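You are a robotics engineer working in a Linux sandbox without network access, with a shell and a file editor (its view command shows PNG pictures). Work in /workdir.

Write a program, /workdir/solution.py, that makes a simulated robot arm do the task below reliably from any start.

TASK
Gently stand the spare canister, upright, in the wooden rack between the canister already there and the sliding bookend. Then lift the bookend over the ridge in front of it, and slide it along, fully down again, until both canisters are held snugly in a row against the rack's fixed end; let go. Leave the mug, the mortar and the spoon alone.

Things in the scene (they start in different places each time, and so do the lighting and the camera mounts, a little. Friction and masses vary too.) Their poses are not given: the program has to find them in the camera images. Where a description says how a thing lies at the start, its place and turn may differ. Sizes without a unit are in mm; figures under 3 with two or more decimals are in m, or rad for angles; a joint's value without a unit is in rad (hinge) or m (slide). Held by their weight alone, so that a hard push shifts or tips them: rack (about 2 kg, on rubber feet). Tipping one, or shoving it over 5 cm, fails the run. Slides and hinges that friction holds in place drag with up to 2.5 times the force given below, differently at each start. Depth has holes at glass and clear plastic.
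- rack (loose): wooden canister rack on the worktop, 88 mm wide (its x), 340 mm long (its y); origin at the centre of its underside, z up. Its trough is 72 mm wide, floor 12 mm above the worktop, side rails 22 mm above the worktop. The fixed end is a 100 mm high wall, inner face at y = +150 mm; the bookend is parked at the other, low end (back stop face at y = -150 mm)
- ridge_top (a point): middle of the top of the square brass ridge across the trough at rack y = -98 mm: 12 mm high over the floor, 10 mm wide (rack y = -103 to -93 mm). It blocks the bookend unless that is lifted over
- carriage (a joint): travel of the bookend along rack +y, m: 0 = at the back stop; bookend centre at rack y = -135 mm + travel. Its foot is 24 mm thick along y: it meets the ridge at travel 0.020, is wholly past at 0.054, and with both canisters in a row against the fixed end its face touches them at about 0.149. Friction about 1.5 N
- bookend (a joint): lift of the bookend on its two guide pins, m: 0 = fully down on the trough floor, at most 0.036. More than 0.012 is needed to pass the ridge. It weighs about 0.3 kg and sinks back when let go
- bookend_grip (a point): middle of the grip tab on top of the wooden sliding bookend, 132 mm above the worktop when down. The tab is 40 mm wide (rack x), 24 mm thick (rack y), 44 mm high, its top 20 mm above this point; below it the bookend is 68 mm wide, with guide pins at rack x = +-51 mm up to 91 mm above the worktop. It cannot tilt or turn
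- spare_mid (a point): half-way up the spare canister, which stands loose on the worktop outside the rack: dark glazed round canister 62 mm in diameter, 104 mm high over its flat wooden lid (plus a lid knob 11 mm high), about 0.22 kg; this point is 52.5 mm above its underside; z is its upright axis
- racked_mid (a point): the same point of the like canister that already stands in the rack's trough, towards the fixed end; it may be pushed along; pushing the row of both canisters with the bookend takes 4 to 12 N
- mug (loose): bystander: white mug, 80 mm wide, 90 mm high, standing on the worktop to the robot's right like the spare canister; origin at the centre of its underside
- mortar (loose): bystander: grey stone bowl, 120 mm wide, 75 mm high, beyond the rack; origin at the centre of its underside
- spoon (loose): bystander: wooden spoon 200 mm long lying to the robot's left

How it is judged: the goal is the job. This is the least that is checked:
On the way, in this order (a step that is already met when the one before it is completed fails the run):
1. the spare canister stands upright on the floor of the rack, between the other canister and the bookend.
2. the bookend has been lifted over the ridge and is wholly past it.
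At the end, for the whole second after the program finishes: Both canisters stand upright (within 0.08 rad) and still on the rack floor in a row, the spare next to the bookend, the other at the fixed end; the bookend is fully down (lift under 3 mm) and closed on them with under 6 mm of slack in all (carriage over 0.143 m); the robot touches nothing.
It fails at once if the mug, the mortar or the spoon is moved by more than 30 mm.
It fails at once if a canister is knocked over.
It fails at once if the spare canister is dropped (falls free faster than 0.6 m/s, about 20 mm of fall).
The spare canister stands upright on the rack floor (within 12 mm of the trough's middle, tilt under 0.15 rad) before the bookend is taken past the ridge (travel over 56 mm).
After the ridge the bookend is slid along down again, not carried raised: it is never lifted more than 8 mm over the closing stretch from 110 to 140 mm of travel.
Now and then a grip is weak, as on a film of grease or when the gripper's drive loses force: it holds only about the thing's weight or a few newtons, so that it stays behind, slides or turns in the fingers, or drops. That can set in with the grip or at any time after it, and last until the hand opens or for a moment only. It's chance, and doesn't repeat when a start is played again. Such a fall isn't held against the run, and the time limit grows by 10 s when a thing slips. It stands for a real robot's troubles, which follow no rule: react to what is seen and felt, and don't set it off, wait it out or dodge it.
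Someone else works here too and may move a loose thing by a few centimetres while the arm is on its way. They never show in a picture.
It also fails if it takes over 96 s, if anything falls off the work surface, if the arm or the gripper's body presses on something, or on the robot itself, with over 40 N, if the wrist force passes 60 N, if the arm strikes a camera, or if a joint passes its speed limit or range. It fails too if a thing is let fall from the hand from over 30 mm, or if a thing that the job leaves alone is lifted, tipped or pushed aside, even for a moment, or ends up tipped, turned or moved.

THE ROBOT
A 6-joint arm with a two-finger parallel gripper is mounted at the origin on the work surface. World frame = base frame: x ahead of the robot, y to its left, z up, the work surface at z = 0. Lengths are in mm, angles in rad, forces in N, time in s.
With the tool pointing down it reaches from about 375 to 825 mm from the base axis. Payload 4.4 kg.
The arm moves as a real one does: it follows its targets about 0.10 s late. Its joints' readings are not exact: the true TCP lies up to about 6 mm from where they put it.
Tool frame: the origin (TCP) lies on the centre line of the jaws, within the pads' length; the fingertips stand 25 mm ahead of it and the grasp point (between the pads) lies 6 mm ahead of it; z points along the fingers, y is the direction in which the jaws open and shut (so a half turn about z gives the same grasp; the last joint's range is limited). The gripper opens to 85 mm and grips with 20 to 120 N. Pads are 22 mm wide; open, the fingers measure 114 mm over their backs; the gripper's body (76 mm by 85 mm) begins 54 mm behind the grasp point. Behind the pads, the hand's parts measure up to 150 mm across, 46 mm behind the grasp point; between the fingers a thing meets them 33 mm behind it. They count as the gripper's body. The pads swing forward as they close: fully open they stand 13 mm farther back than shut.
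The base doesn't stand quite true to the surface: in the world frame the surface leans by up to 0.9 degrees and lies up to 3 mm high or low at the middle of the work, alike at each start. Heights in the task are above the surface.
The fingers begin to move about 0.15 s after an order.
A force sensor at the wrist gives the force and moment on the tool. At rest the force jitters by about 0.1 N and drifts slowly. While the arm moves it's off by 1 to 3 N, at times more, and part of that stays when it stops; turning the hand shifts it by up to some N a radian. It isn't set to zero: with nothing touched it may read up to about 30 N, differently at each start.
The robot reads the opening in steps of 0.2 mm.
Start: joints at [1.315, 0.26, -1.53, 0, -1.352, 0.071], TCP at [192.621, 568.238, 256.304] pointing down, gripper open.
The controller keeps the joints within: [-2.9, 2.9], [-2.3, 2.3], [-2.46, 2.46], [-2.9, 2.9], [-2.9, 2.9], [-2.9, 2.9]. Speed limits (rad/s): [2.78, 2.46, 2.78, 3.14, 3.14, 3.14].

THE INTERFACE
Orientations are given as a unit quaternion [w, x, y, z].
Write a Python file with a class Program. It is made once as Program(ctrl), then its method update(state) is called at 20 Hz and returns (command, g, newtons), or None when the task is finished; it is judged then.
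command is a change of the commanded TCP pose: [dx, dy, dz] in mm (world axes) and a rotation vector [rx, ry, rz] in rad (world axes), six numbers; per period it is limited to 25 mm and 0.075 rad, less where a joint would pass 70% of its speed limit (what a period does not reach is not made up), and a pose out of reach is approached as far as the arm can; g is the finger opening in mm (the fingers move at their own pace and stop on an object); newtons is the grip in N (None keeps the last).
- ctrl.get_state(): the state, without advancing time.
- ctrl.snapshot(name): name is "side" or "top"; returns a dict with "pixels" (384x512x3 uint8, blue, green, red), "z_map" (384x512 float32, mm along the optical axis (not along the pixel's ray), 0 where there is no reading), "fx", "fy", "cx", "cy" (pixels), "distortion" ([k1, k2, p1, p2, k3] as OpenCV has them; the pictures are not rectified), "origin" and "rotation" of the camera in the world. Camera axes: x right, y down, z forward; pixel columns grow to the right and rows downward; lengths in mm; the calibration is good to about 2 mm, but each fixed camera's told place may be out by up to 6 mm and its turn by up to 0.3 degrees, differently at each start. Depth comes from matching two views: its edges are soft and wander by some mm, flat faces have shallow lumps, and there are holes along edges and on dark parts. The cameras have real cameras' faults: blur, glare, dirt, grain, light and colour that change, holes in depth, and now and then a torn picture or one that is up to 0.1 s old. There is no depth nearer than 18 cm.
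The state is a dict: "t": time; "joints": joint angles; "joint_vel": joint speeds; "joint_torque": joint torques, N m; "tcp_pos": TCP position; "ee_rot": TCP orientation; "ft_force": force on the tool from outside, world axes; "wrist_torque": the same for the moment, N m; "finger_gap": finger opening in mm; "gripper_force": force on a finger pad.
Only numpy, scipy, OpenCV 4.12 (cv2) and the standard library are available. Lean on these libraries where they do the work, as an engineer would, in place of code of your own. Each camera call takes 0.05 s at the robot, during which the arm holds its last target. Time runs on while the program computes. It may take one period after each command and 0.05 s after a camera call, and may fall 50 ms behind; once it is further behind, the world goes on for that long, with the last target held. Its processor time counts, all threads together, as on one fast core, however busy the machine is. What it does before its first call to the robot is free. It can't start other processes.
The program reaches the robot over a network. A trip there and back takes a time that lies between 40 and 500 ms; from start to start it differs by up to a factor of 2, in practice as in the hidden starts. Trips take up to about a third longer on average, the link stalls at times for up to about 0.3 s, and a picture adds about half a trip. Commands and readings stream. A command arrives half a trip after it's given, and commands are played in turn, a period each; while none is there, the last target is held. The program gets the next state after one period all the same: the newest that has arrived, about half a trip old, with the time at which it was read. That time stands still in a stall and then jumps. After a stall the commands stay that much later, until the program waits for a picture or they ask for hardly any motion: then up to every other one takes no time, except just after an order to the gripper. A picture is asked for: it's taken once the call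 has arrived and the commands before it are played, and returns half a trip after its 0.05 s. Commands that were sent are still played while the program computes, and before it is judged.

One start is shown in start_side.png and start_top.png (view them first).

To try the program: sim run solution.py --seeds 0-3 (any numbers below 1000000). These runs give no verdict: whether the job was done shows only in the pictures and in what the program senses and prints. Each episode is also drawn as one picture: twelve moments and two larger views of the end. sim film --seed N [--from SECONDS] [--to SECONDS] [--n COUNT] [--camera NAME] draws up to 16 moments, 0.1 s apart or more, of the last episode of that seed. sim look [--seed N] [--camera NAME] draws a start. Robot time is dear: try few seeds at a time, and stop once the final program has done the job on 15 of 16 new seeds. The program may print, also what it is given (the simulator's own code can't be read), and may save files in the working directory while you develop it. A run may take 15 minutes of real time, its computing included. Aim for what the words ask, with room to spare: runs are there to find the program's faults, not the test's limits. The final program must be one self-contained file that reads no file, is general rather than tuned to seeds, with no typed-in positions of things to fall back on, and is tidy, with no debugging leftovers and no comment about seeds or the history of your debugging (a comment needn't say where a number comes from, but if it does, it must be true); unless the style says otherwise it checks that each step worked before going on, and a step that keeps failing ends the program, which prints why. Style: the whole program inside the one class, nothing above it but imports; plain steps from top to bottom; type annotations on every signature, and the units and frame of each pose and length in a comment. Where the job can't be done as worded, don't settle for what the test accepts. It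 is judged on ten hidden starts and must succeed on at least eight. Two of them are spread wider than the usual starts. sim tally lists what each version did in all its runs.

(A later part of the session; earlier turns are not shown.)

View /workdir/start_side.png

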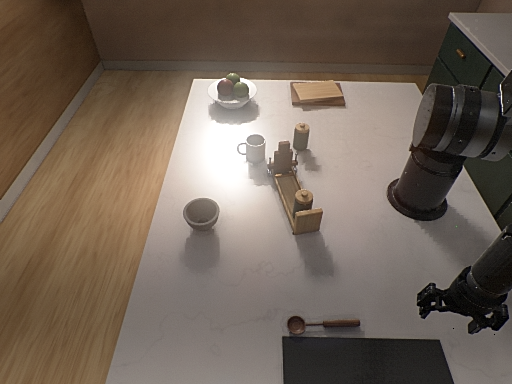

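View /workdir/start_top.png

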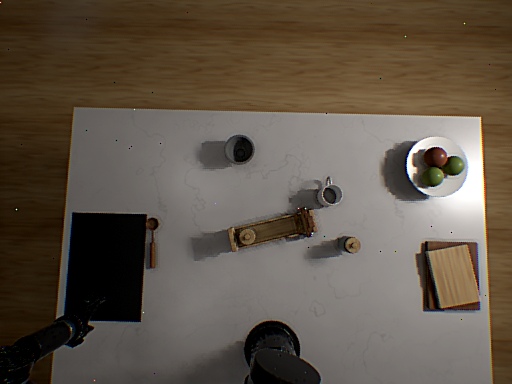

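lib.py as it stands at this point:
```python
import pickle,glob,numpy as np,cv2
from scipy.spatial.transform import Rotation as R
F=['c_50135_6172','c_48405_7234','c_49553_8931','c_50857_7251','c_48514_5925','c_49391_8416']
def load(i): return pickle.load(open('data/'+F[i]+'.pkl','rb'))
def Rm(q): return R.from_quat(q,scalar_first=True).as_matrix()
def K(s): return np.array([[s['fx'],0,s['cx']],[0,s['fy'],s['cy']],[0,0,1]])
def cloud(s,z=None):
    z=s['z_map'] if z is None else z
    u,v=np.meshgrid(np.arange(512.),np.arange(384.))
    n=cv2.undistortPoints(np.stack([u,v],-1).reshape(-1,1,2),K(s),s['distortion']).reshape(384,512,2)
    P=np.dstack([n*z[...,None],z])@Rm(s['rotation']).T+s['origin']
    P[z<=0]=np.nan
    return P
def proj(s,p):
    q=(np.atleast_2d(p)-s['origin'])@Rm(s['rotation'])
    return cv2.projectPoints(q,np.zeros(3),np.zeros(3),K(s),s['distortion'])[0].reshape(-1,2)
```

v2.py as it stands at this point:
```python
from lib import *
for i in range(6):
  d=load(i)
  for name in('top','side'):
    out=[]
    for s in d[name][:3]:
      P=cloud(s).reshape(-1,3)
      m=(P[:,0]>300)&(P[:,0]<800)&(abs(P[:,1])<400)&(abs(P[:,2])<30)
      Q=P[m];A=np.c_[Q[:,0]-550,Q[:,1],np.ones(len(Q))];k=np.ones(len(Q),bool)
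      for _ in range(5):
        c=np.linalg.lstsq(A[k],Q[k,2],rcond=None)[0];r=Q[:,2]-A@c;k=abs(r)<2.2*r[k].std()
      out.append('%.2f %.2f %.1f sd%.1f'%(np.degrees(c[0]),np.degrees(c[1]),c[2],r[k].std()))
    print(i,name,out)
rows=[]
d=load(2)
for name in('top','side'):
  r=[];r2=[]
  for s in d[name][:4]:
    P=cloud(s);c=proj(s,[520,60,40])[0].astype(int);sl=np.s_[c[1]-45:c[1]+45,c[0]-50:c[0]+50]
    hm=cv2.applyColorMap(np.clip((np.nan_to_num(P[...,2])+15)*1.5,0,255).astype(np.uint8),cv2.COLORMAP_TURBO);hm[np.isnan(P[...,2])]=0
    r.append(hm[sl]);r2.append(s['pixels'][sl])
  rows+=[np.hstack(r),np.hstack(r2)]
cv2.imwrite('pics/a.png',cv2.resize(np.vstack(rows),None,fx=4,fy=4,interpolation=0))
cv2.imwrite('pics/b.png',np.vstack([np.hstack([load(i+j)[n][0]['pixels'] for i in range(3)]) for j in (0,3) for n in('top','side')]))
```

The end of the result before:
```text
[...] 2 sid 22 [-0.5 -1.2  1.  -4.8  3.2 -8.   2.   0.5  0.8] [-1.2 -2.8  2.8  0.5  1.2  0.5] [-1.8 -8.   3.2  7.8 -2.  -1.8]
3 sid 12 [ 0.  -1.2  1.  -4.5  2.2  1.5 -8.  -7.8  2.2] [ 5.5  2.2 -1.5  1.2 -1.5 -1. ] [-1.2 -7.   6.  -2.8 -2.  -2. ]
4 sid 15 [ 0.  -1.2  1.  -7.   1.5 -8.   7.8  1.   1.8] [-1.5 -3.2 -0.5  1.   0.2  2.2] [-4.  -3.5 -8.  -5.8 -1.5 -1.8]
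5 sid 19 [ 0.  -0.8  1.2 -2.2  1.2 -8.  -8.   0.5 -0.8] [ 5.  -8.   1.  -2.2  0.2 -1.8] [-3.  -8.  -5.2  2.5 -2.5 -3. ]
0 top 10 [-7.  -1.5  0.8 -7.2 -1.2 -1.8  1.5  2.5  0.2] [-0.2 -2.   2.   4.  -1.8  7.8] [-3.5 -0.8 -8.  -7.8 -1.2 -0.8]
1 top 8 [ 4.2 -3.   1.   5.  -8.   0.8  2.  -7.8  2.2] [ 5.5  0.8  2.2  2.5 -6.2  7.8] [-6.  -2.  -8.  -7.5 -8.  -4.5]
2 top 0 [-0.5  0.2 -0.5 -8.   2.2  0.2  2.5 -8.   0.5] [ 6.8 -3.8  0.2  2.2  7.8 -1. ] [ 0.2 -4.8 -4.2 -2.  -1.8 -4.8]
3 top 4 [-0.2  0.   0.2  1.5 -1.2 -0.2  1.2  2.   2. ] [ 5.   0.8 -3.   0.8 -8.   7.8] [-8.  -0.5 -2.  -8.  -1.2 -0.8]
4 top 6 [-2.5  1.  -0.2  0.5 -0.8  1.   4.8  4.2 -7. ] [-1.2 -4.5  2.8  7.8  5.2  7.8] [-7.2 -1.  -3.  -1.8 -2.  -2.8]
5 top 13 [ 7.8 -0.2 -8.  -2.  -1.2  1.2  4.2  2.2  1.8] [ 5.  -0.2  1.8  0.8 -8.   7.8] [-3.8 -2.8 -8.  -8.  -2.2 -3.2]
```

```bash
cd /workdir; cat > solution.py <<'E'
import itertools
from collections import deque
from typing import Any, Callable, Generator

import cv2
import numpy as np
from scipy import ndimage, spatial
from scipy.spatial.transform import Rotation


class Program:
    """Stands the spare canister in the rack, then closes the bookend on the row.

    Lengths are in mm, angles in rad, forces in N, times in s.
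    Bench frame: the world frame, turned about MIDDLE so that the worktop is z = 0.
    Rack frame: as in the task. A rack pose is (x, y, yaw) in the bench frame.
    A canister's place is the centre of its underside in the bench frame.
    The hand points down; its yaw is the bench heading of the axis along which the jaws shut.
    """

    Steps = Generator[tuple, None, Any]  # yields one (command, opening, grip) each period

    PERIOD = 0.05  # s
    UP = np.array([0.0, 0.0, 1.0])
    MIDDLE = np.array([550.0, 0.0, 0.0])  # mm, world: middle of the arm's reach
    REACH = (375.0, 800.0)  # mm from the base axis
    MAP_CORNER = np.array([200.0, -600.0])  # mm, bench: first cell of the height map
    MAP_SHAPE = (180, 300)  # cells
    CELL = 4.0  # mm
    TRIES = 4

    RADIUS = 31.0  # mm, canister
    LID = 104.0  # mm above a canister's underside
    FLOOR = 12.0  # mm, rack z of the trough floor
    PARKED = -135.0  # mm, rack y of the bookend's centre at travel 0
    PAST_RIDGE = 54.0  # mm of travel
    CLOSED = 149.0  # mm of travel

    SAFE_Z = 215.0  # mm, bench z of the TCP with the fingertips above everything
    HOVER_Z = 160.0  # mm, bench z of the TCP with the open fingers above a canister
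    CAN_GRIP = 95.0  # mm, TCP above a held canister's underside
    CARRY = 12.0  # mm, carried canister above the worktop
    OVER_RAIL = 33.0  # mm, carried canister above the worktop when it crosses the rail
    BESIDE = 92.0  # mm, rack |x| of the place where the canister waits beside the rack
    TAB_GRIP = 147.0  # mm, bench z of the TCP on the tab of the lowered bookend
    HOP = 21.0  # mm, lift of the bookend over the ridge

    def __init__(self, ctrl: Any) -> None:
        self.ctrl = ctrl
        self.state = ctrl.get_state()
        self.forces = deque(maxlen=4)  # N, bench axes: the newest wrist readings
        self.level = Rotation.identity()  # bench axes to world axes
        self.cameras = {}
        self.opening = 85.0  # mm, ordered
        self.grip = 40.0  # N, ordered
        self.steps = self._job()

    def update(self, state: dict) -> tuple | None:
        self.state = state
        self.forces.append(self.level.inv().apply(state["ft_force"]))
        try:
            return next(self.steps, None)
        except RuntimeError as reason:
            print(f"Stopped: {reason}")
            return None

    # ---------------------------------------------------------------- the job

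    def _job(self) -> Steps:
        self._survey()
        self._take_control()
        yield from self._rack_spare()
        yield from self._close_bookend()
        print("Done: the bookend is closed on both canisters.")

    def _rack_spare(self) -> Steps:
        for _ in range(self.TRIES):
            if (yield from self._pick()) and (yield from self._carry()) and (yield from self._place()):
                return
            yield from self._let_go(85.0, self.HOVER_Z + 15)
        raise RuntimeError("could not stand the spare canister in the rack")

    def _pick(self) -> Steps:
        route = self._plan_route()
        yield from self._fly(np.r_[self.spare[:2], self.HOVER_Z], self._jaw_yaw(route[1] - route[0]))
        view = self._look("side", 2)
        self.spare = self._fit_canister(view, self.spare, 60.0)
        self._fit_rack(view, 40.0)
        yield from self._move(np.r_[self.spare[:2], self.HOVER_Z])
        if not (yield from self._move(self.spare + self.CAN_GRIP * self.UP, speed=50.0, limit=6.0)):
            return False
        view = self._look("side", 2)
        self.spare = self._fit_canister(view, self.spare, 12.0)
        yield from self._set_jaws(0.0)
        view = self._look("side", 2)
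        self.spare = self._fit_canister(view, np.r_[self._tcp()[:2], 0], 12.0)
        self._align_camera()
        yield from self._move(self.target + self.CARRY * self.UP, speed=30.0)
        view = self._look("side", 2)
        self._fit_canister(view, self.spare + self.CARRY * self.UP, 6.0, 15.0)
        return True

    def _carry(self) -> Steps:
        route = self._plan_route()
        for a, b in zip(route, route[1:]):
            yield from self._move(self.target, self._jaw_yaw(b - a))
            if not (yield from self._move(np.r_[b, self.target[2]], speed=100.0, limit=8.0)):
                return False
        yield from self._move(self.target, self._jaw_yaw(self._rack_axes()[0]))
        view = self._look("side", 2)
        self._fit_canister(view, self._tcp() - self.CAN_GRIP * self.UP, 12.0, 15.0)
        yield from self._move(np.r_[self.target[:2], self.CAN_GRIP + self.OVER_RAIL], speed=40.0)
        return True

    def _place(self) -> Steps:
        view = self._look("side", 3)
        self._fit_rack(view, 40.0)
        self.spare = self._fit_canister(view, self._tcp() - self.CAN_GRIP * self.UP, 12.0, 15.0)
        self._align_camera()
        slot = self._from_rack(np.array([0.0, self._slot(), 0.0]))
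        yield from self._move(self.target + np.r_[(slot - self.spare)[:2], 0], speed=60.0, limit=6.0)
        yield from self._move(np.r_[self.target[:2], self.CAN_GRIP + self.FLOOR + 7], speed=20.0, limit=4.0)
        yield from self._creep(-self.UP, 15.0, 4.0)
        view = self._look("side", 2)
        self.spare = self._fit_canister(view, self._tcp() - self.CAN_GRIP * self.UP, 12.0, 15.0)
        yield from self._let_go(85.0, self.SAFE_Z)
        return True

    def _close_bookend(self) -> Steps:
        along = self._rack_axes()[1]
        yield from self._fly(self._tab(self.SAFE_Z - 15), self._jaw_yaw(along))
        yield from self._set_jaws(62.0)
        view = self._look("side", 2)
        self._fit_rack(view, 40.0)
        self._fit_bookend(view)
        yield from self._move(self._tab(self.SAFE_Z - 15), self._jaw_yaw(along))
        yield from self._move(self._tab(self.TAB_GRIP), speed=50.0, limit=6.0)
        yield from self._set_jaws(0.0)
        self._fit_bookend(self._look("side", 2))
        yield from self._move(self.target + self.HOP * self.UP, speed=30.0)
        self._fit_bookend(self._look("side", 2))
        yield from self._move(self.target + (68 - self.travel) * along, speed=40.0, limit=9.0)
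        yield from self._move(self.target - (self.HOP - 3) * self.UP, speed=30.0)
        yield from self._creep(-self.UP, 5.0, 3.0)
        yield from self._set_jaws(28.0)
        self._fit_bookend(self._look("side", 2))
        yield from self._move(self.target + (self.CLOSED - 10 - self.travel) * along, speed=25.0, limit=18.0)
        yield from self._creep(along, 20.0, 8.0, 4.0)
        self._fit_bookend(self._look("side", 2))
        yield from self._move(self.target - 2 * along)
        yield from self._let_go(30.0, self.SAFE_Z)
        view = self._look("side", 2)
        self._fit_rack(view, 8.0)
        self._fit_bookend(view)

    def _let_go(self, opening: float, height: float) -> Steps:
        """Open the jaws to `opening` (mm) and raise the TCP to bench z `height` (mm)."""
        yield from self._set_jaws(opening)
        yield from self._move(np.r_[self.target[:2], height], speed=120.0)

    # ---------------------------------------------------------------- geometry and planning

    def _rack_axes(self) -> np.ndarray:
        """The rack's x, y and z axes as rows, in bench axes."""
        return Rotation.from_euler("z", self.rack[2]).as_matrix().T

    def _from_rack(self, points: np.ndarray) -> np.ndarray:
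        """Points (mm) from the rack frame to the bench frame."""
        return points @ self._rack_axes() + np.r_[self.rack[:2], 0]

    def _to_rack(self, points: np.ndarray) -> np.ndarray:
        """Points (mm) from the bench frame to the rack frame."""
        return (points - np.r_[self.rack[:2], 0]) @ self._rack_axes().T

    def _tab(self, height: float) -> np.ndarray:
        """The point (mm, bench) at `height` (mm) on the bookend's centre line."""
        return self._from_rack(np.array([0.0, self.PARKED + self.travel, height]))

    def _slot(self) -> float:
        """Rack y (mm) at which the spare is stood: a finger's width short of the other."""
        return self.racked_y - 2 * self.RADIUS - 22.0

    def _jaw_yaw(self, direction: np.ndarray) -> float:
        """The nearer hand yaw (rad) that shuts the jaws along `direction` (bench axes)."""
        return float(np.arctan2(direction[1], direction[0]))

    def _plan_route(self) -> np.ndarray:
        """Corners (mm, bench xy) of the clearest low route from the spare to beside the slot."""
        start = self.spare[:2]
        points = self.obstacles[np.linalg.norm(self.obstacles[:, :2] - start, axis=1) > 46]
        cells = self.MAP_CORNER + self.CELL * np.moveaxis(np.indices(self.MAP_SHAPE), 0, -1)
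        room = np.full(self.MAP_SHAPE, 60.0)
        for above, half_width in ((8.0, self.RADIUS), (70.0, 48.0), (125.0, 70.0)):
            free = np.ones(self.MAP_SHAPE, bool)
            free[self._cell(points[points[:, 2] > above])] = False
            room = np.minimum(room, self.CELL * ndimage.distance_transform_edt(free) - half_width)
        room = np.minimum(room, np.linalg.norm(cells, axis=2) - self.REACH[0] + 80)
        room = np.minimum(room, self.REACH[1] + 40 - np.linalg.norm(cells, axis=2))
        vias = cells[::4, ::4].reshape(-1, 1, 2)
        share = np.linspace(0, 1, 50)[:, None]
        best = (-np.inf, None)
        for side in (-1, 1):
            end = self._from_rack(np.array([side * self.BESIDE, self._slot(), 0.0]))[:2]
            paths = np.concatenate([start + share * (vias - start), vias + share * (end - vias)], axis=1)
            gaps = np.linalg.norm(np.diff(paths, axis=1, append=paths[:, -1:]), axis=2)
            cost = (gaps * (1 + np.exp((35 - room[self._cell(paths)]) / 10))).sum(axis=1)
            i = cost.argmin()
            if -cost[i] > best[0]:
                best = (-cost[i], np.array([start, vias[i, 0], end]), room[self._cell(paths[i])].min())
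        self.room = best[2]
        return best[1]

    def _cell(self, points: np.ndarray) -> tuple:
        """Height-map indices of `points` (mm, bench)."""
        index = np.rint((points[..., :2] - self.MAP_CORNER) / self.CELL).astype(int)
        return tuple(np.moveaxis(np.clip(index, 0, np.subtract(self.MAP_SHAPE, 1)), -1, 0))

    # ---------------------------------------------------------------- motion

    def _tcp(self) -> np.ndarray:
        """The measured TCP (mm, bench)."""
        return self.level.inv().apply(self.state["tcp_pos"] - self.MIDDLE) + self.MIDDLE

    def _force(self) -> np.ndarray:
        """The smoothed wrist force (N, bench axes); only its changes mean anything."""
        return np.mean(self.forces, axis=0)

    def _take_control(self) -> None:
        """Start commanding from the pose in which the arm rests."""
        self.target = self._tcp()  # mm, bench: commanded TCP
        self.attitude = Rotation.from_quat(self.state["ee_rot"], scalar_first=True)  # world: commanded
        jaws = self.attitude.apply([0, 1, 0])
        self.yaw = float(np.arctan2(jaws[1], jaws[0]))  # rad, bench: commanded

    def _command(self, position: np.ndarray, yaw: float) -> tuple:
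        """One period's order, which takes the target to `position` (mm, bench) and `yaw` (rad)."""
        attitude = self.level * Rotation.from_euler("xz", [np.pi, yaw + np.pi / 2])
        shift = self.level.apply(position - self.target)
        turn = (attitude * self.attitude.inv()).as_rotvec()
        self.target, self.yaw, self.attitude = position, yaw, attitude
        return np.r_[shift, turn], self.opening, self.grip

    def _hold(self, periods: int) -> Steps:
        for _ in range(periods):
            yield self._command(self.target, self.yaw)

    def _nearest_yaw(self, yaw: float | None, position: np.ndarray) -> float:
        """Of the yaws (rad) half turns apart, the nearest that the last joint allows at `position` (mm)."""
        if yaw is None:
            return self.yaw
        options = yaw + np.pi * np.arange(-3, 4)
        last_joint = np.arctan2(position[1], position[0]) - options - np.pi / 2
        options = options[np.abs(last_joint) < 2.2]
        return float(options[np.abs(options - self.yaw).argmin()])

    def _follow(self, path: Callable[[float], np.ndarray], yaw: float | None, speed: float, limit: float) -> Steps:
        """Follow path(0..1) (mm, bench) at up to `speed` (mm/s), turning to `yaw` (rad), and come to rest.

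        Returns False, with the target back where it was felt, if the force changes by `limit` (N).
        """
        first_yaw, last_yaw = self.yaw, self._nearest_yaw(yaw, path(1.0))
        length = np.linalg.norm(np.diff([path(s) for s in np.linspace(0, 1, 9)], axis=0), axis=1).sum()
        duration = 1.5 * max(length / speed, abs(last_yaw - first_yaw) / 1.3, np.sqrt(length / 400), 0.1)
        periods = int(np.ceil(duration / self.PERIOD))
        free = self._force() if self.forces else None
        for i in range(1, periods + 50):
            share = min(i / periods, 1.0)
            share = share * share * (3 - 2 * share)
            yield self._command(path(share), first_yaw + share * (last_yaw - first_yaw))
            if free is not None and np.linalg.norm(self._force() - free) > limit:
                yield from self._move(self._tcp(), speed=200.0, limit=np.inf)
                return False
            if i >= periods and self._arrived():
                break
        yield from self._hold(2)
        return True

    def _arrived(self) -> bool:
        attitude = Rotation.from_quat(self.state["ee_rot"], scalar_first=True)
        return bool(np.linalg.norm(self._tcp() - self.target) < 2.0
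                    and (attitude * self.attitude.inv()).magnitude() < 0.01
                    and np.abs(self.state["joint_vel"]).max() < 0.02)

    def _move(self, goal: np.ndarray, yaw: float | None = None, speed: float = 100.0, limit: float = 20.0) -> Steps:
        """Go straight to `goal` (mm, bench); the rest as in _follow."""
        start = self.target
        return (yield from self._follow(lambda s: start + s * (goal - start), yaw, speed, limit))

    def _fly(self, goal: np.ndarray, yaw: float) -> Steps:
        """Swing round the base, above everything, and come down to `goal` (mm, bench) and `yaw` (rad)."""
        if self.target[2] < self.SAFE_Z:
            yield from self._move(np.r_[self.target[:2], self.SAFE_Z], speed=200.0)
        start, end = (np.array([np.hypot(*p[:2]), np.arctan2(p[1], p[0]), max(p[2], self.SAFE_Z)])
                      for p in (self.target, goal))

        def arc(share: float) -> np.ndarray:
            radius, heading, height = start + share * (end - start)
            return np.array([radius * np.cos(heading), radius * np.sin(heading), height])

        if not (yield from self._follow(arc, yaw, 400.0, 25.0)):
            raise RuntimeError("the arm met something in free space")
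        yield from self._move(goal, speed=150.0)

    def _creep(self, direction: np.ndarray, distance: float, limit: float, lead: float = 2.0) -> Steps:
        """Feel along `direction` (bench axes) for up to `distance` (mm); True once `limit` (N) resists.

        The target never leads the measured TCP by more than `lead` (mm), which bounds the force
        however late the readings come.
        """
        start, origin, free = self.target, self._tcp(), self._force()
        gone = 0.0
        for _ in range(200):
            if (free - self._force()) @ direction > limit:
                return True
            reached = (self._tcp() - origin) @ direction
            if reached > distance - 0.5:
                break
            gone = max(gone, min(gone + 0.4, reached + lead, distance))
            yield self._command(start + gone * direction, self.yaw)
        return False

    def _set_jaws(self, opening: float) -> Steps:
        """Order `opening` (mm) and wait until the fingers reach it or stop on something."""
        self.opening = opening
        first = self.state["finger_gap"]
        gaps = {}
        for _ in range(60):
            yield from self._hold(1)
            gap = gaps[self.state["t"]] = self.state["finger_gap"]
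            recent = list(gaps.values())[-5:]
            if abs(gap - opening) < 1.0 or (abs(gap - first) > 1.0 and len(recent) == 5 and np.ptp(recent) < 0.3):
                break
        yield from self._hold(2)

    # ---------------------------------------------------------------- cameras

    def _shoot(self, name: str, count: int) -> dict:
        """The median of `count` pictures, rectified; depth in mm, NaN where there is none."""
        shots = [self.ctrl.snapshot(name) for _ in range(count)]
        shot = shots[0]
        matrix = np.array([[shot["fx"], 0, shot["cx"]], [0, shot["fy"], shot["cy"]], [0, 0, 1]])
        maps = cv2.initUndistortRectifyMap(matrix, shot["distortion"], None, matrix,
                                           shot["z_map"].shape[::-1], cv2.CV_32FC1)
        depths = np.array([s["z_map"] for s in shots])
        with np.errstate(invalid="ignore"):
            depth = depths.sum(axis=0) / (depths > 0).sum(axis=0, dtype=np.float32)
        colour = np.sort([s["pixels"] for s in shots], axis=0)[(count - 1) // 2:count // 2 + 1]
        colour = cv2.remap(colour.mean(axis=0, dtype=np.float32), *maps, cv2.INTER_CUBIC)
        return {"matrix": matrix, "origin": np.array(shot["origin"]), "colour": colour,
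                "axes": Rotation.from_quat(shot["rotation"], scalar_first=True).as_matrix(),
                "depth": cv2.remap(depth, *maps, cv2.INTER_NEAREST)}

    def _prepare(self, name: str, picture: dict) -> dict:
        """A view: the picture with its camera's bench pose, corrected depth and colour gradients."""
        camera = self.cameras[name]
        smooth = cv2.GaussianBlur(picture["colour"], (0, 0), 0.7)
        smooth /= cv2.blur(smooth, (25, 25)) + 20
        grey = smooth.mean(axis=2, keepdims=True)
        smooth = 0.58 * grey + 3.0 * (smooth - grey)
        return {**picture, **camera, "depth": picture["depth"] * camera["scale"],
                "slopes": [cv2.Sobel(smooth, -1, dx, 1 - dx, ksize=1) for dx in (1, 0)]}

    def _look(self, name: str, count: int) -> dict:
        return self._prepare(name, self._shoot(name, count))

    def _cloud(self, view: dict) -> np.ndarray:
        """The view's depth as points (mm, in the frame of its pose), without those smeared across edges."""
        depth = np.nan_to_num(view["depth"])
        rows, columns = np.nonzero(depth > 0)
        rays = np.c_[columns, rows, np.ones(len(rows))] @ np.linalg.inv(view["matrix"]).T
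        points = (rays * depth[rows, columns, None]) @ view["axes"].T + view["origin"]
        far = self.MAP_CORNER + self.CELL * np.array(self.MAP_SHAPE)
        return points[((points[:, :2] > self.MAP_CORNER) & (points[:, :2] < far)).all(axis=1)]

    def _project(self, view: dict, points: np.ndarray) -> tuple:
        """Pixels and depths (mm) of `points` (mm, bench)."""
        seen = ((points - view["origin"]) @ (view["axes"] @ view["matrix"].T)).astype(np.float32)
        return seen[..., :2] / seen[..., 2:], seen[..., 2]

    def _calibrate(self, name: str, picture: dict) -> np.ndarray:
        """Level one camera on the worktop; returns the worktop's normal (world) as it sees it."""
        points = self._cloud(picture) - self.MIDDLE
        points = points[(np.abs(points) < [250, 400, 35]).all(axis=1)]
        design = np.c_[points[:, :2], np.ones(len(points))]
        flat = np.ones(len(points), bool)
        for _ in range(5):
            plane = np.linalg.lstsq(design[flat], points[flat, 2], rcond=None)[0]
            error = points[:, 2] - design @ plane
            flat = np.abs(error) < 2.2 * error[flat].std()
        normal = np.r_[-plane[:2], 1.0]
        turn = Rotation.align_vectors([self.UP], [normal])[0]
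        origin = turn.apply(picture["origin"] - self.MIDDLE) + self.MIDDLE  # mm, bench
        self.cameras[name] = {"origin": origin, "axes": turn.as_matrix() @ picture["axes"],
                              "scale": float(origin[2] / (origin[2] - plane[2]))}
        return normal

    def _align_camera(self) -> None:
        """Shift the side camera so that the held spare lies midway between the jaws, as it must."""
        jaws = np.array([np.cos(self.yaw), np.sin(self.yaw), 0.0])
        self._shift_camera(((self._tcp() - self.spare) @ jaws) * jaws)

    def _shift_camera(self, shift: np.ndarray) -> None:
        """Move the side camera, and all that was found with it, by `shift` (mm, bench)."""
        self.cameras["side"]["origin"] = self.cameras["side"]["origin"] + shift
        self.spare = self.spare + shift
        self.rack = self.rack + np.r_[shift[:2], 0]

    # ---------------------------------------------------------------- finding things

    def _survey(self) -> None:
        """Level the cameras, find the rack and both canisters, and map what stands in the way."""
        pictures = {name: self._shoot(name, 3) for name in ("top", "side")}
        normal = np.mean([self._calibrate(name, picture) for name, picture in pictures.items()], axis=0)
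        self.level = Rotation.align_vectors([normal], [self.UP])[0]
        top, side = (self._prepare(name, picture) for name, picture in pictures.items())

        points = self._cloud(top)
        self.obstacles = points[(points[:, 2] > 12) & (points[:, 2] < 170)]  # mm, bench
        heights = np.full(self.MAP_SHAPE, np.nan, np.float32)
        np.fmax.at(heights, self._cell(points), points[:, 2].clip(0, 170))
        self.travel, self.lift, self.racked_y = 8.0, 0.0, 105.0  # mm: bookend; rack y of the other canister
        self.rack = self._find_rack(heights)
        self.spare = self._find_spare(heights)

        found = []
        for view in (top, side):
            self._fit_rack(view, 16.0)
            self.spare = self._fit_canister(view, self.spare, 16.0)
            found.append([self.rack[:2], self.spare[:2]])
        self.racked_y = self._to_rack(self._fit_canister(side, self._from_rack(np.array([0, 100, self.FLOOR])), 28.0))[1]
        self._fit_bookend(side)
        disagreement = np.subtract(*found).mean(axis=0)
        self._shift_camera(np.r_[disagreement * [0.5, 0.65], 0])

    def _match(self, heights: np.ndarray, template: np.ndarray, mask: np.ndarray) -> tuple:
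        """Least RMS height error (mm) of a centred template over the map, and its place (mm, bench xy)."""
        known, values = np.isfinite(heights).astype(np.float32), np.nan_to_num(heights)
        mask = mask.astype(np.float32)
        template = template.astype(np.float32)
        total, cross, own, count = (cv2.filter2D(image, -1, kernel, borderType=cv2.BORDER_CONSTANT)
                                    for image, kernel in ((values ** 2, mask), (values, mask * template),
                                                          (known, mask * template ** 2), (known, mask)))
        error = np.where(count > 0.4 * mask.sum(), (total - 2 * cross + own) / np.maximum(count, 1), np.inf)
        best = np.unravel_index(error.argmin(), error.shape)
        return float(np.sqrt(error[best])), self.MAP_CORNER + self.CELL * np.array(best)

    def _find_rack(self, heights: np.ndarray) -> np.ndarray:
        """The rough rack pose (mm, mm, rad; bench) from the height map (mm)."""
        offsets = self.CELL * (np.indices((95, 95)) - 47)
        results = []
        for yaw in np.radians(np.arange(-180, 180, 5)):
            x = offsets[0] * np.cos(yaw) + offsets[1] * np.sin(yaw)
            y = offsets[1] * np.cos(yaw) - offsets[0] * np.sin(yaw)
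            template = np.zeros_like(x)
            for x0, x1, y0, y1, _, z1 in self._rack_boxes():
                template = np.maximum(template, z1 * ((x > x0) & (x < x1) & (y > y0) & (y < y1)))
            error, place = self._match(heights, template, (np.abs(x) < 62) & (np.abs(y) < 182))
            results.append((error, *place, yaw))
        error, *pose = min(results)
        self.note = error
        return np.array(pose)

    def _find_spare(self, heights: np.ndarray) -> np.ndarray:
        """The rough place (mm, bench) of the canister on the worktop, from the height map (mm)."""
        radius = np.hypot(*self.CELL * (np.indices((27, 27)) - 13))
        error, place = self._match(heights, np.where(radius < self.RADIUS, self.LID, 0),
                                   (radius < 26) | ((radius > 38) & (radius < 50)))
        self.note = (self.note, error)
        return np.r_[place, 0.0]

    def _rack_boxes(self) -> np.ndarray:
        """The loaded rack as boxes, rows of (x0, x1, y0, y1, z0, z1) (mm, rack frame)."""
        y, z = self.PARKED + self.travel, self.lift
        return np.array([[-44, 44, -168, 168, 0, 12], [-44, -36, -150, 150, 12, 22], [36, 44, -150, 150, 12, 22],
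                         [-44, 44, 150, 168, 0, 100], [-44, 44, -168, -150, 0, 40],
                         [-34, 34, y - 12, y + 12, z + 12, z + 108], [-20, 20, y - 12, y + 12, z + 108, z + 152],
                         [-58, 58, y - 10, y + 10, z + 40, z + 55],
                         [-27, 27, self.racked_y - 27, self.racked_y + 27, 12, 116]], float)

    def _sample(self, lines: list) -> np.ndarray:
        """Points 4 mm apart on line segments (mm), each with its direction: shape (n, 2, 3)."""
        samples = []
        for a, b in np.array(lines, float):
            count = max(2, int(np.linalg.norm(b - a) / 4))
            samples += [(a + (i + 0.5) / count * (b - a), (b - a) / np.linalg.norm(b - a)) for i in range(count)]
        return np.array(samples)

    def _unhidden(self, view: dict, points: np.ndarray) -> np.ndarray:
        """Which of `points` (mm, rack frame) the rack and its load leave in sight of the camera."""
        boxes = self._rack_boxes()
        rays = (self._to_rack(view["origin"]) - points)[:, None]
        near, far = (boxes[:, 0::2] + 0.5 - points[:, None]) / rays, (boxes[:, 1::2] - 0.5 - points[:, None]) / rays
        enter, leave = np.minimum(near, far).max(axis=2), np.maximum(near, far).min(axis=2)
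        return ~((enter < leave) & (leave > 0)).any(axis=1)

    def _bookend_model(self) -> tuple:
        """Edge lines and face points of the bookend (mm, rack frame)."""
        lines = [((-18, y, 151), (18, y, 151)) for y in (-11, 11)]
        for s in (-1, 1):
            lines += [((34 * s, y, 60), (34 * s, y, 108)) for y in (-11, 11)]
            lines += [((20 * s, y, 108), (20 * s, y, 151)) for y in (-11, 11)]
            lines += [((20 * s, -11, 151), (20 * s, 11, 151)), ((34 * s, -11, 108), (34 * s, 11, 108))]
            lines += [((20 * s, -11, 108), (34 * s, -11, 108))]
        faces = list(itertools.product((-22, -11, 0, 11, 22), (12,), range(45, 101, 11)))
        place = np.array([0, self.PARKED + self.travel, self.lift])
        return np.array(lines) + place, np.array(faces) + place

    def _fit_rack(self, view: dict, reach: float) -> None:
        """Refine the rack pose, searching `reach` (mm) round the last."""
        lines = [((-44, y, z), (44, y, z)) for y, z in ((168, 100), (150, 100), (168, 0), (-168, 40))]
        for x in (-44, 44):
            lines += [((x, -100, 22), (x, 150, 22)), ((x, -100, 2), (x, 150, 2)), ((x, 168, 2), (x, 168, 100)),
                      ((x, 150, 22), (x, 150, 100)), ((x, 150, 100), (x, 168, 100))]
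        bookend = self._bookend_model()[0]
        edges = self._sample(lines + list(bookend[bookend[:, 0, 0] == bookend[:, 1, 0]]))
        faces = np.array([*itertools.product((-30, -10, 10, 30), (168,), range(20, 81, 12)),
                          *itertools.product((-20, 0, 20), range(-70, 50, 20), (12,))], float)
        edges, faces = edges[self._unhidden(view, edges[:, 0])], faces[self._unhidden(view, faces)]
        lever = 150.0  # mm: turns are searched as arcs of this radius
        axes = self._rack_axes()
        centre = np.r_[self.rack[:2], 0]

        def place(points: np.ndarray, moves: np.ndarray) -> np.ndarray:
            turns = Rotation.from_euler("z", moves[:, 2:] / lever).as_matrix()
            return (points - centre) @ turns.transpose(0, 2, 1) + centre + moves[:, None] * [1, 1, 0]

        move, self.score = self._fit(view, self._from_rack(edges[:, 0]), edges[:, 1] @ axes, self._from_rack(faces),
                                     place, (reach, reach, min(reach / 2, 16.0)))
        self.rack = self.rack + move / [1, 1, lever]

    def _fit_bookend(self, view: dict) -> None:
        """Measure the bookend's travel and lift (mm)."""
        lines, faces = self._bookend_model()
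        edges, axes = self._sample(lines), self._rack_axes()
        edges = edges[self._unhidden(view, edges[:, 0])]
        move, self.score = self._fit(view, self._from_rack(edges[:, 0]), edges[:, 1] @ axes, self._from_rack(faces),
                                     lambda points, moves: points + (moves @ axes)[:, None], (2.0, 100.0, 28.0))
        self.travel, self.lift = self.travel + move[1], self.lift + move[2]

    def _fit_canister(self, view: dict, guess: np.ndarray, reach: float, rise: float = 0.0) -> np.ndarray:
        """A canister's place (mm, bench), within `reach` (mm) across and `rise` (mm) up or down of `guess`."""
        eye = view["origin"] - guess
        heading = np.arctan2(eye[1], eye[0])

        def ring(angles: np.ndarray, z: np.ndarray | float, radius: float = self.RADIUS - 1) -> np.ndarray:
            angles, z = np.broadcast_arrays(heading + np.asarray(angles), z)
            return np.stack([radius * np.cos(angles), radius * np.sin(angles), z], axis=-1).reshape(-1, 3)

        lid, foot, flank = np.linspace(-np.pi, np.pi, 36, endpoint=False), np.linspace(-1.4, 1.4, 20), np.arange(4, 98, 4)
        points = [ring(lid, self.LID - 1), ring(foot, 1.0)]
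        directions = [ring(lid + np.pi / 2, 0.0, 1.0), ring(foot + np.pi / 2, 0.0, 1.0)]
        faces = [ring(lid[::3], self.LID, 17.0)]
        if np.hypot(*eye[:2]) > 0.5 * eye[2]:
            points += [ring(-1.54, flank), ring(1.54, flank)]
            directions += [np.tile(self.UP, (2 * len(flank), 1))]
            faces += [ring(np.linspace(-0.6, 0.6, 5)[:, None], np.arange(16, 92, 10), self.RADIUS)]
        move, self.score = self._fit(view, np.vstack(points) + guess, np.vstack(directions), np.vstack(faces) + guess,
                                     lambda points, moves: points + moves[:, None], (reach, reach, rise))
        return guess + move

    def _fit(self, view: dict, edges: np.ndarray, directions: np.ndarray, faces: np.ndarray,
             place: Callable[[np.ndarray, np.ndarray], np.ndarray], reach: tuple) -> tuple:
        """The move, within `reach` (mm), that best lays a model on a view, and its (edge, depth) scores.

        The model is edge points with their directions, and points on faces (mm, bench);
        place(points, moves) moves them. The search runs on ever finer grids.
        """
        tangents = self._project(view, edges + directions)[0] - self._project(view, edges)[0]
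        tangents /= np.linalg.norm(tangents, axis=1, keepdims=True)
        best, reach = np.zeros(3), np.array(reach)
        for step, span in ((4.0, reach), (1.5, np.minimum(reach, 4.5)), (0.5, np.minimum(reach, 1.5))):
            moves = best + step * np.array(list(itertools.product(*(range(-n, n + 1) for n in (span // step).astype(int)))))
            pixels = self._project(view, place(edges, moves))[0]
            right, down = (cv2.remap(slope, pixels, None, cv2.INTER_CUBIC) for slope in view["slopes"])
            across = right * tangents[:, 1:] - down * tangents[:, :1]
            contrast = np.log1p(np.linalg.norm(across, axis=2) / 0.25).mean(axis=1)
            pixels, expected = self._project(view, place(faces, moves))
            error = cv2.remap(view["depth"], pixels, None, cv2.INTER_LINEAR) - expected
            agreement = np.nan_to_num(1 / (1 + (error / 8) ** 2), nan=0.3).mean(axis=1)
            i = (contrast + 0.7 * agreement).argmax()
            best = moves[i]
        self.drawn = place(edges, best[None])[0]
        return best, (contrast[i], agreement[i])
E
cat > off.py <<'E'
from lib import *
import solution,time,sys,glob
np.set_printoptions(precision=1,suppress=True,linewidth=200)
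class C:
    def __init__(s,d,k): s.d=d;s.i={'top':k,'side':k}
    def get_state(s): return s.d['state']
    def snapshot(s,n): s.i[n]+=1;return s.d[n][s.i[n]%len(s.d[n])]
ims=[]
for i in range(6):
  for k in(0,2):
    p=solution.Program(C(load(i),k));t=time.process_time();p._survey();t1=time.process_time();r=p._plan_route()
    print(i,'t %.2f %.2f'%(t1-t,time.process_time()-t1),p.rack*[1,1,57.3],p.spare,np.array([p.travel,p.lift,p.racked_y,p.room]),np.array(p.note))
    v=p._look('side',2);t=time.process_time();a=p._fit_canister(v,p.spare+[20,20,0],60);t1=time.process_time();s1=p.score;b=p._fit_canister(v,p.spare,12,15)
    r0=p.rack;p.rack=p.rack+[20,-20,.05];t2=time.process_time();p._fit_rack(v,40)
    print('    ',a-p.spare,np.array(s1)*10,b-p.spare,(p.rack-r0)*[1,1,57.3],np.array(p.score)*10,'t %.2f %.2f'%(t1-t,time.process_time()-t2))
  v=p._look('top',1);im=cv2.resize(v['colour'].clip(0,255).astype(np.uint8),None,fx=2,fy=2)
  cv2.polylines(im,[(p._project(v,np.c_[r,np.full(len(r),60)])[0]*2).astype(np.int32)],False,(0,0,255),2);ims.append(im[200:650,300:900])
cv2.imwrite('pics/a.png',np.vstack([np.hstack(ims[:3]),np.hstack(ims[3:])]))
E
OMP_NUM_THREADS=1 python3 off.py
```

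View /workdir/pics/a.png

```text
0 t 1.02 0.05 [ 265.2 -599.5 -112.2] [ 600.2 -374.9    0. ] [ 69.5 -29.  116.1  -3.8] [19.   8.1]
     [-0.5 -0.5  0. ] [11.5  7.5] [-0.5 -1.5 -3.5] [10.5 -1.5 11.3] [5.9 4.7] t 0.02 0.24
0 t 1.06 0.05 [ 244.  -544.5   26. ] [ 597.5 -373.     0. ] [-27.5 -31.5  82.    0. ] [18.4  6.4]
     [ 0.5 -0.5  0. ] [11.5  7.4] [ 0.  -1.5 -3. ] [ 66.  -19.5  -4. ] [3.3 1.1] t 0.02 0.24
1 t 1.00 0.04 [ 278.1 -586.2 -124.6] [ 356.1 -295.2    0. ] [54.5 21.5 91.3 13. ] [16.7  9. ]
     [-0.5 -0.5  0. ] [10.5  8.2] [-0.5 -0.5 -4. ] [-6.5  1.   6.7] [5.1 3.9] t 0.02 0.24
1 t 1.04 0.04 [ 275.6 -565.1   50.4] [ 350.6 -294.6    0. ] [-34.5 -18.5  73.5  13.2] [16.  10.8]
     [-0.5 -0.5  0. ] [10.9  8. ] [-0.5 -1.  -3.5] [ 16.5 -29.5  -1.3] [3.3 1.3] t 0.01 0.24
2 t 1.06 0.05 [ 235.9 -552.1   35. ] [ 641.9 -256.1    0. ] [-45.5 -26.   58.7   0. ] [18.1  9.1]
     [0. 1. 0.] [12.2  7.8] [ 0.   1.  -3.5] [ 66.  -15.5   1.7] [3.2 1. ] t 0.02 0.30
2 t 1.01 0.04 [ 276.6 -594.5 -117.3] [ 644.1 -260.9    0. ] [ 69.5  13.  102.3  17.3] [18.6 10. ]
     [ 0. -1.  0.] [12.3  8.3] [-0.5 -1.5 -3.5] [-3.  -6.   3.1] [5.7 4.7] t 0.01 0.18
3 t 1.03 0.04 [ 267.8 -602.  -112.8] [ 556.2 -190.6    0. ] [65.5  2.  96.8  5.9] [17.7  8.6]
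     [0. 0. 0.] [12.6  8.3] [-0.5 -1.5 -2.5] [ 2.   5.  11.3] [5.9 4.6] t 0.02 0.25
3 t 1.02 0.04 [ 269.2 -603.7 -115.6] [ 555.2 -190.7    0. ] [ 60.5   2.5 110.4   1.2] [18.7  8.8]
     [0.  0.5 0. ] [12.3  9. ] [-0.5  0.  -2. ] [ 0.5 -2.   1. ] [5.8 4.4] t 0.01 0.18
4 t 0.98 0.04 [ 279.4 -594.1 -115. ] [ 494.9 -176.1    0. ] [63.5 12.5 93.8 12.3] [17.   9.1]
     [0.5 1.  0. ] [9.5 7.2] [ 1.  -0.5 -3. ] [-0.5 12.5 10.7] [4.4 4.1] t 0.01 0.23
4 t 1.04 0.04 [ 272.9 -588.9 -122.3] [ 494.4 -178.4    0. ] [ 63.5  22.  101.   13.7] [15.2  9.2]
     [-0.5  0.   0. ] [9.4 7.9] [-0.5 -1.  -3.5] [ 3.5  9.5 11.3] [4.4 4.2] t 0.02 0.18
5 t 1.07 0.04 [ 286.8 -584.3 -132.5] [ 484.2 -211.8    0. ] [59.  26.5 81.4 14.3] [18.7  9.4]
     [ 0. -1.  0.] [9.  6.7] [ 0. -2. -2.] [-9.5 -1.  11.3] [5.6 3.7] t 0.01 0.17
5 t 1.06 0.04 [ 287.2 -545.8   54.6] [ 479.2 -214.8    0. ] [-27.  -32.5  61.1  12.3] [18.6 10.4]
     [0. 1. 0.] [9.2 5.8] [ 1.   0.  -3.5] [ 65. -42.  -4.] [3.6 1.5] t 0.02 0.26
```

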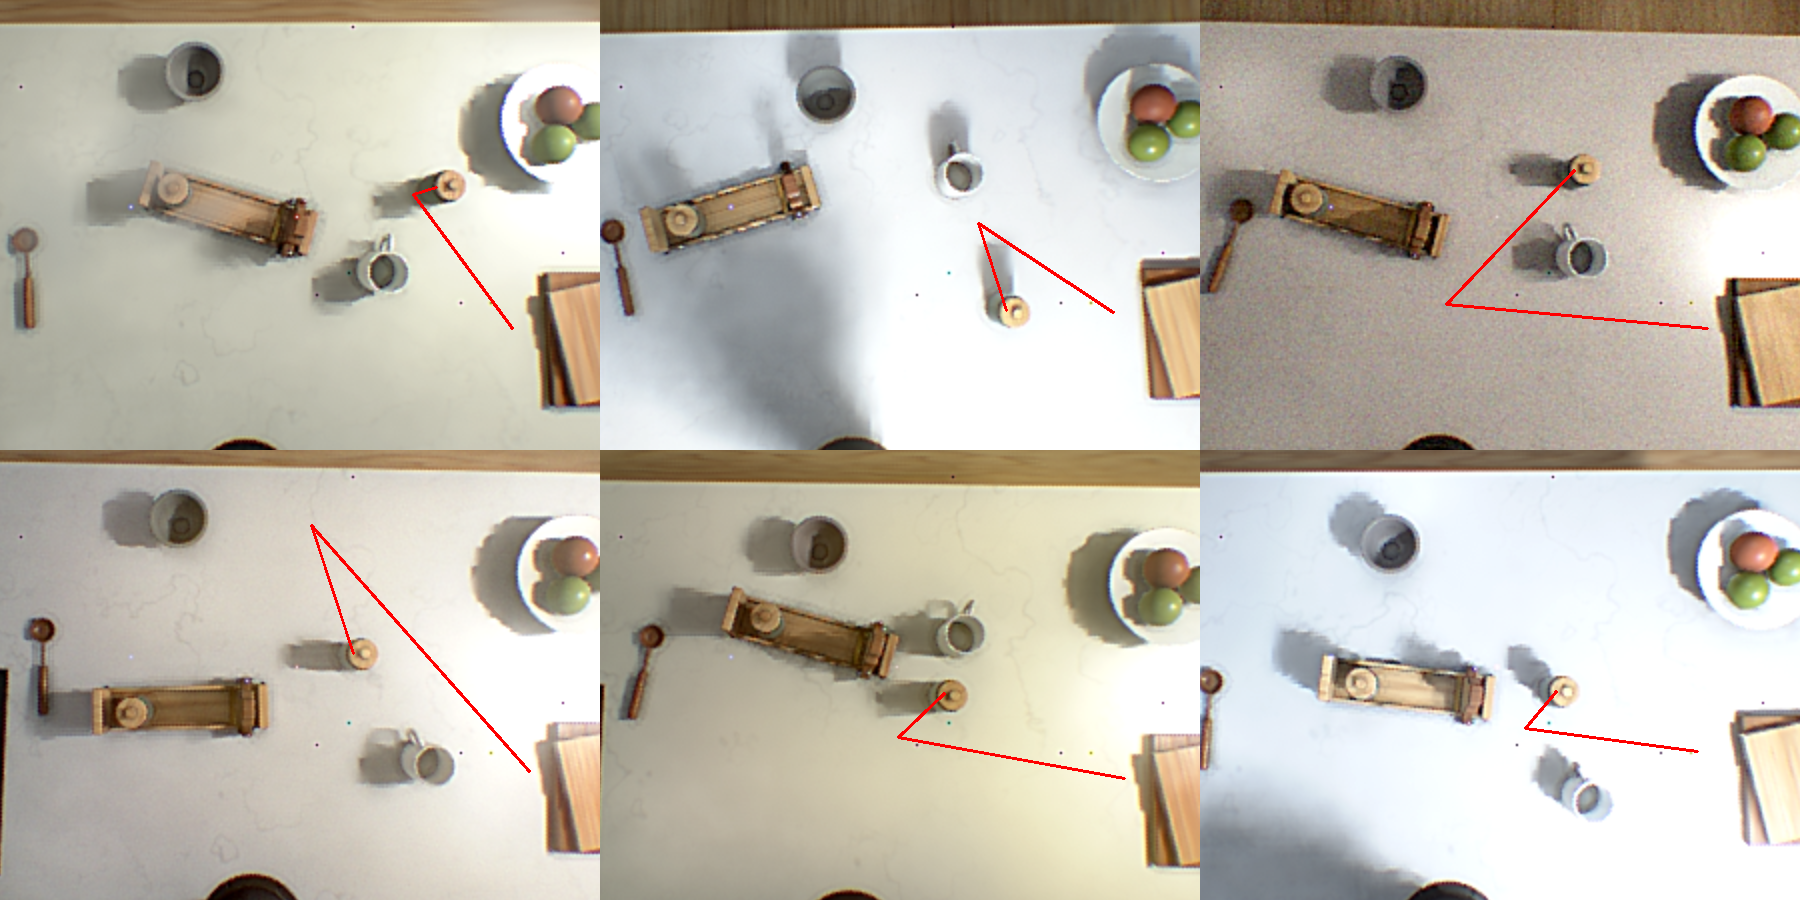

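```bash
cd /workdir; python3 - <<'E'
s=open('solution.py').read()
s=s.replace("(total - 2 * cross + own) / np.maximum(count, 1), np.inf)","(total - 2 * cross + own + 1e4) / (own + 1e4), np.inf)")
s=s.replace("Least RMS height error (mm) of a centred template","Least relative height error of a centred template (mm)")
s=s.replace("np.arange(16, 92, 10), self.RADIUS)]","np.arange(16, 92, 10), self.RADIUS - 3)]")
s=s.replace("disagreement = np","self.found=found\n        disagreement = np")
open('solution.py','w').write(s)
E
sed -i 's/np.array(p.note))/np.array(p.note)*100,np.subtract(*p.found).ravel())/' off.py; OMP_NUM_THREADS=1 python3 off.py
```

View /workdir/pics/a.png

```text
0 t 1.14 0.05 [557.6  30.9 -16.7] [ 597.6 -379.6    0. ] [  6.   -2.  110.7  13.7] [46.8 14.6] [ 9.  -4.5  5.5 -3.5]
     [-0.5 -0.5  0. ] [11.7  7.7] [-0.5 -0.5 -3. ] [ 0.5 -0.5  0.2] [10.4  9.2] t 0.02 0.28
0 t 1.07 0.05 [557.8  30.6 -16.7] [ 597.2 -379.9    0. ] [  6.5  -1.5 110.7  12.1] [45.8 13. ] [ 9.  -4.5  6.  -4.5]
     [ 0.  -0.5  0. ] [11.7  7.6] [ 0.  -1.  -1.5] [0.5 0.  0. ] [10.4  9.3] t 0.02 0.23
1 t 1.11 0.05 [564.9 231.6  15.4] [ 353.4 -297.4    0. ] [12.  -3.  94.8 14.6] [53.3 14.9] [-4.5  8.  -4.   6. ]
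     [0. 0. 0.] [10.6  8.3] [ 0.  0. -2.] [0.5 0.  0. ] [9.7 9.1] t 0.02 0.32
1 t 1.08 0.05 [564.8 231.9  15.2] [ 353.2 -297.1    0. ] [12.  -3.  94.8 14.6] [52.3 18. ] [-5.  9. -4.  6.]
     [0. 0. 0.] [10.9  8.1] [-0.5 -0.5 -4. ] [ 2.   0.  -0.8] [9.5 9.5] t 0.02 0.22
2 t 1.12 0.05 [550.9 164.  -13.1] [ 645.4 -263.5    0. ] [ 16.5  -2.5 105.8  15.6] [45.4 15.7] [  0.   -8.   -4.5 -12. ]
     [0. 1. 0.] [12.4  8.1] [ 0.   1.  -2.5] [ 0.   0.  -0.4] [10.8  9.2] t 0.02 0.30
2 t 1.11 0.05 [551.2 164.  -13.3] [ 645.2 -262.5    0. ] [ 16.   -3.5 106.   13.7] [46.7 16.6] [ -1.  -8.  -4. -12.]
     [ 0.5 -0.5  0. ] [12.5  8.8] [ 0. -1. -2.] [-0.5  0.  -0.2] [10.9  8.8] t 0.02 0.24
3 t 1.05 0.05 [441.  147.9   2.1] [ 552.5 -197.1    0. ] [ 6.5 -1.5 91.7 17. ] [48.2 15. ] [-0.5 -4.5  0.5  1. ]
     [ 0.5 -1.   0. ] [12.7  8.7] [ 0.5 -1.5 -1. ] [0. 0. 0.] [11.4  9.4] t 0.02 0.30
3 t 1.07 0.05 [440.8 148.3   2.1] [ 552.8 -197.7    0. ] [ 7.  -2.  91.7 15.8] [48.6 15.2] [-1.  -4.5  0.   2.5]
     [0. 1. 0.] [12.4  9.1] [-0.5  1.  -1. ] [0.  0.5 0. ] [11.4  9.2] t 0.02 0.23
4 t 1.06 0.04 [613.9  86.9 -13.7] [ 497.4 -180.1    0. ] [ 9.5 -3.  92.5 14.6] [50.8 16. ] [-3.  -4.5 -5.5 -2. ]
     [0.5 0.5 0. ] [9.7 7.7] [ 0.5 -1.  -2. ] [-0.5  1.  -0.2] [10.4  8.6] t 0.02 0.26
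4 t 1.04 0.05 [613.8  87.7 -13.7] [ 497.2 -180.8    0. ] [ 8.5 -2.5 91.5 13.7] [51.5 15.9] [-3.5 -5.  -5.5 -2. ]
     [0.  0.5 0. ] [9.6 8.1] [-0.5  0.  -1.5] [ 0. -1.  0.] [10.3  8.7] t 0.02 0.21
5 t 1.10 0.05 [493.6  75.8  -7.3] [ 483.6 -215.2    0. ] [15.  -2.5 89.6 14.3] [57.  16.1] [-2.5 -1.5 -3.   1. ]
     [ 0.5 -1.5  0. ] [9.1 7. ] [ 0.5 -1.5  0. ] [0. 0. 0.] [10.4  9.4] t 0.02 0.18
5 t 1.08 0.04 [493.6  76.7  -7.3] [ 483.6 -215.8    0. ] [14.  -4.5 89.7 14.6] [55.2 17.6] [-2.5 -0.5 -3.   2.5]
     [0.  1.5 0. ] [9.4 6.3] [ 0.5  1.  -3. ] [ 0.  -0.5  0. ] [10.5  9.2] t 0.01 0.18
```

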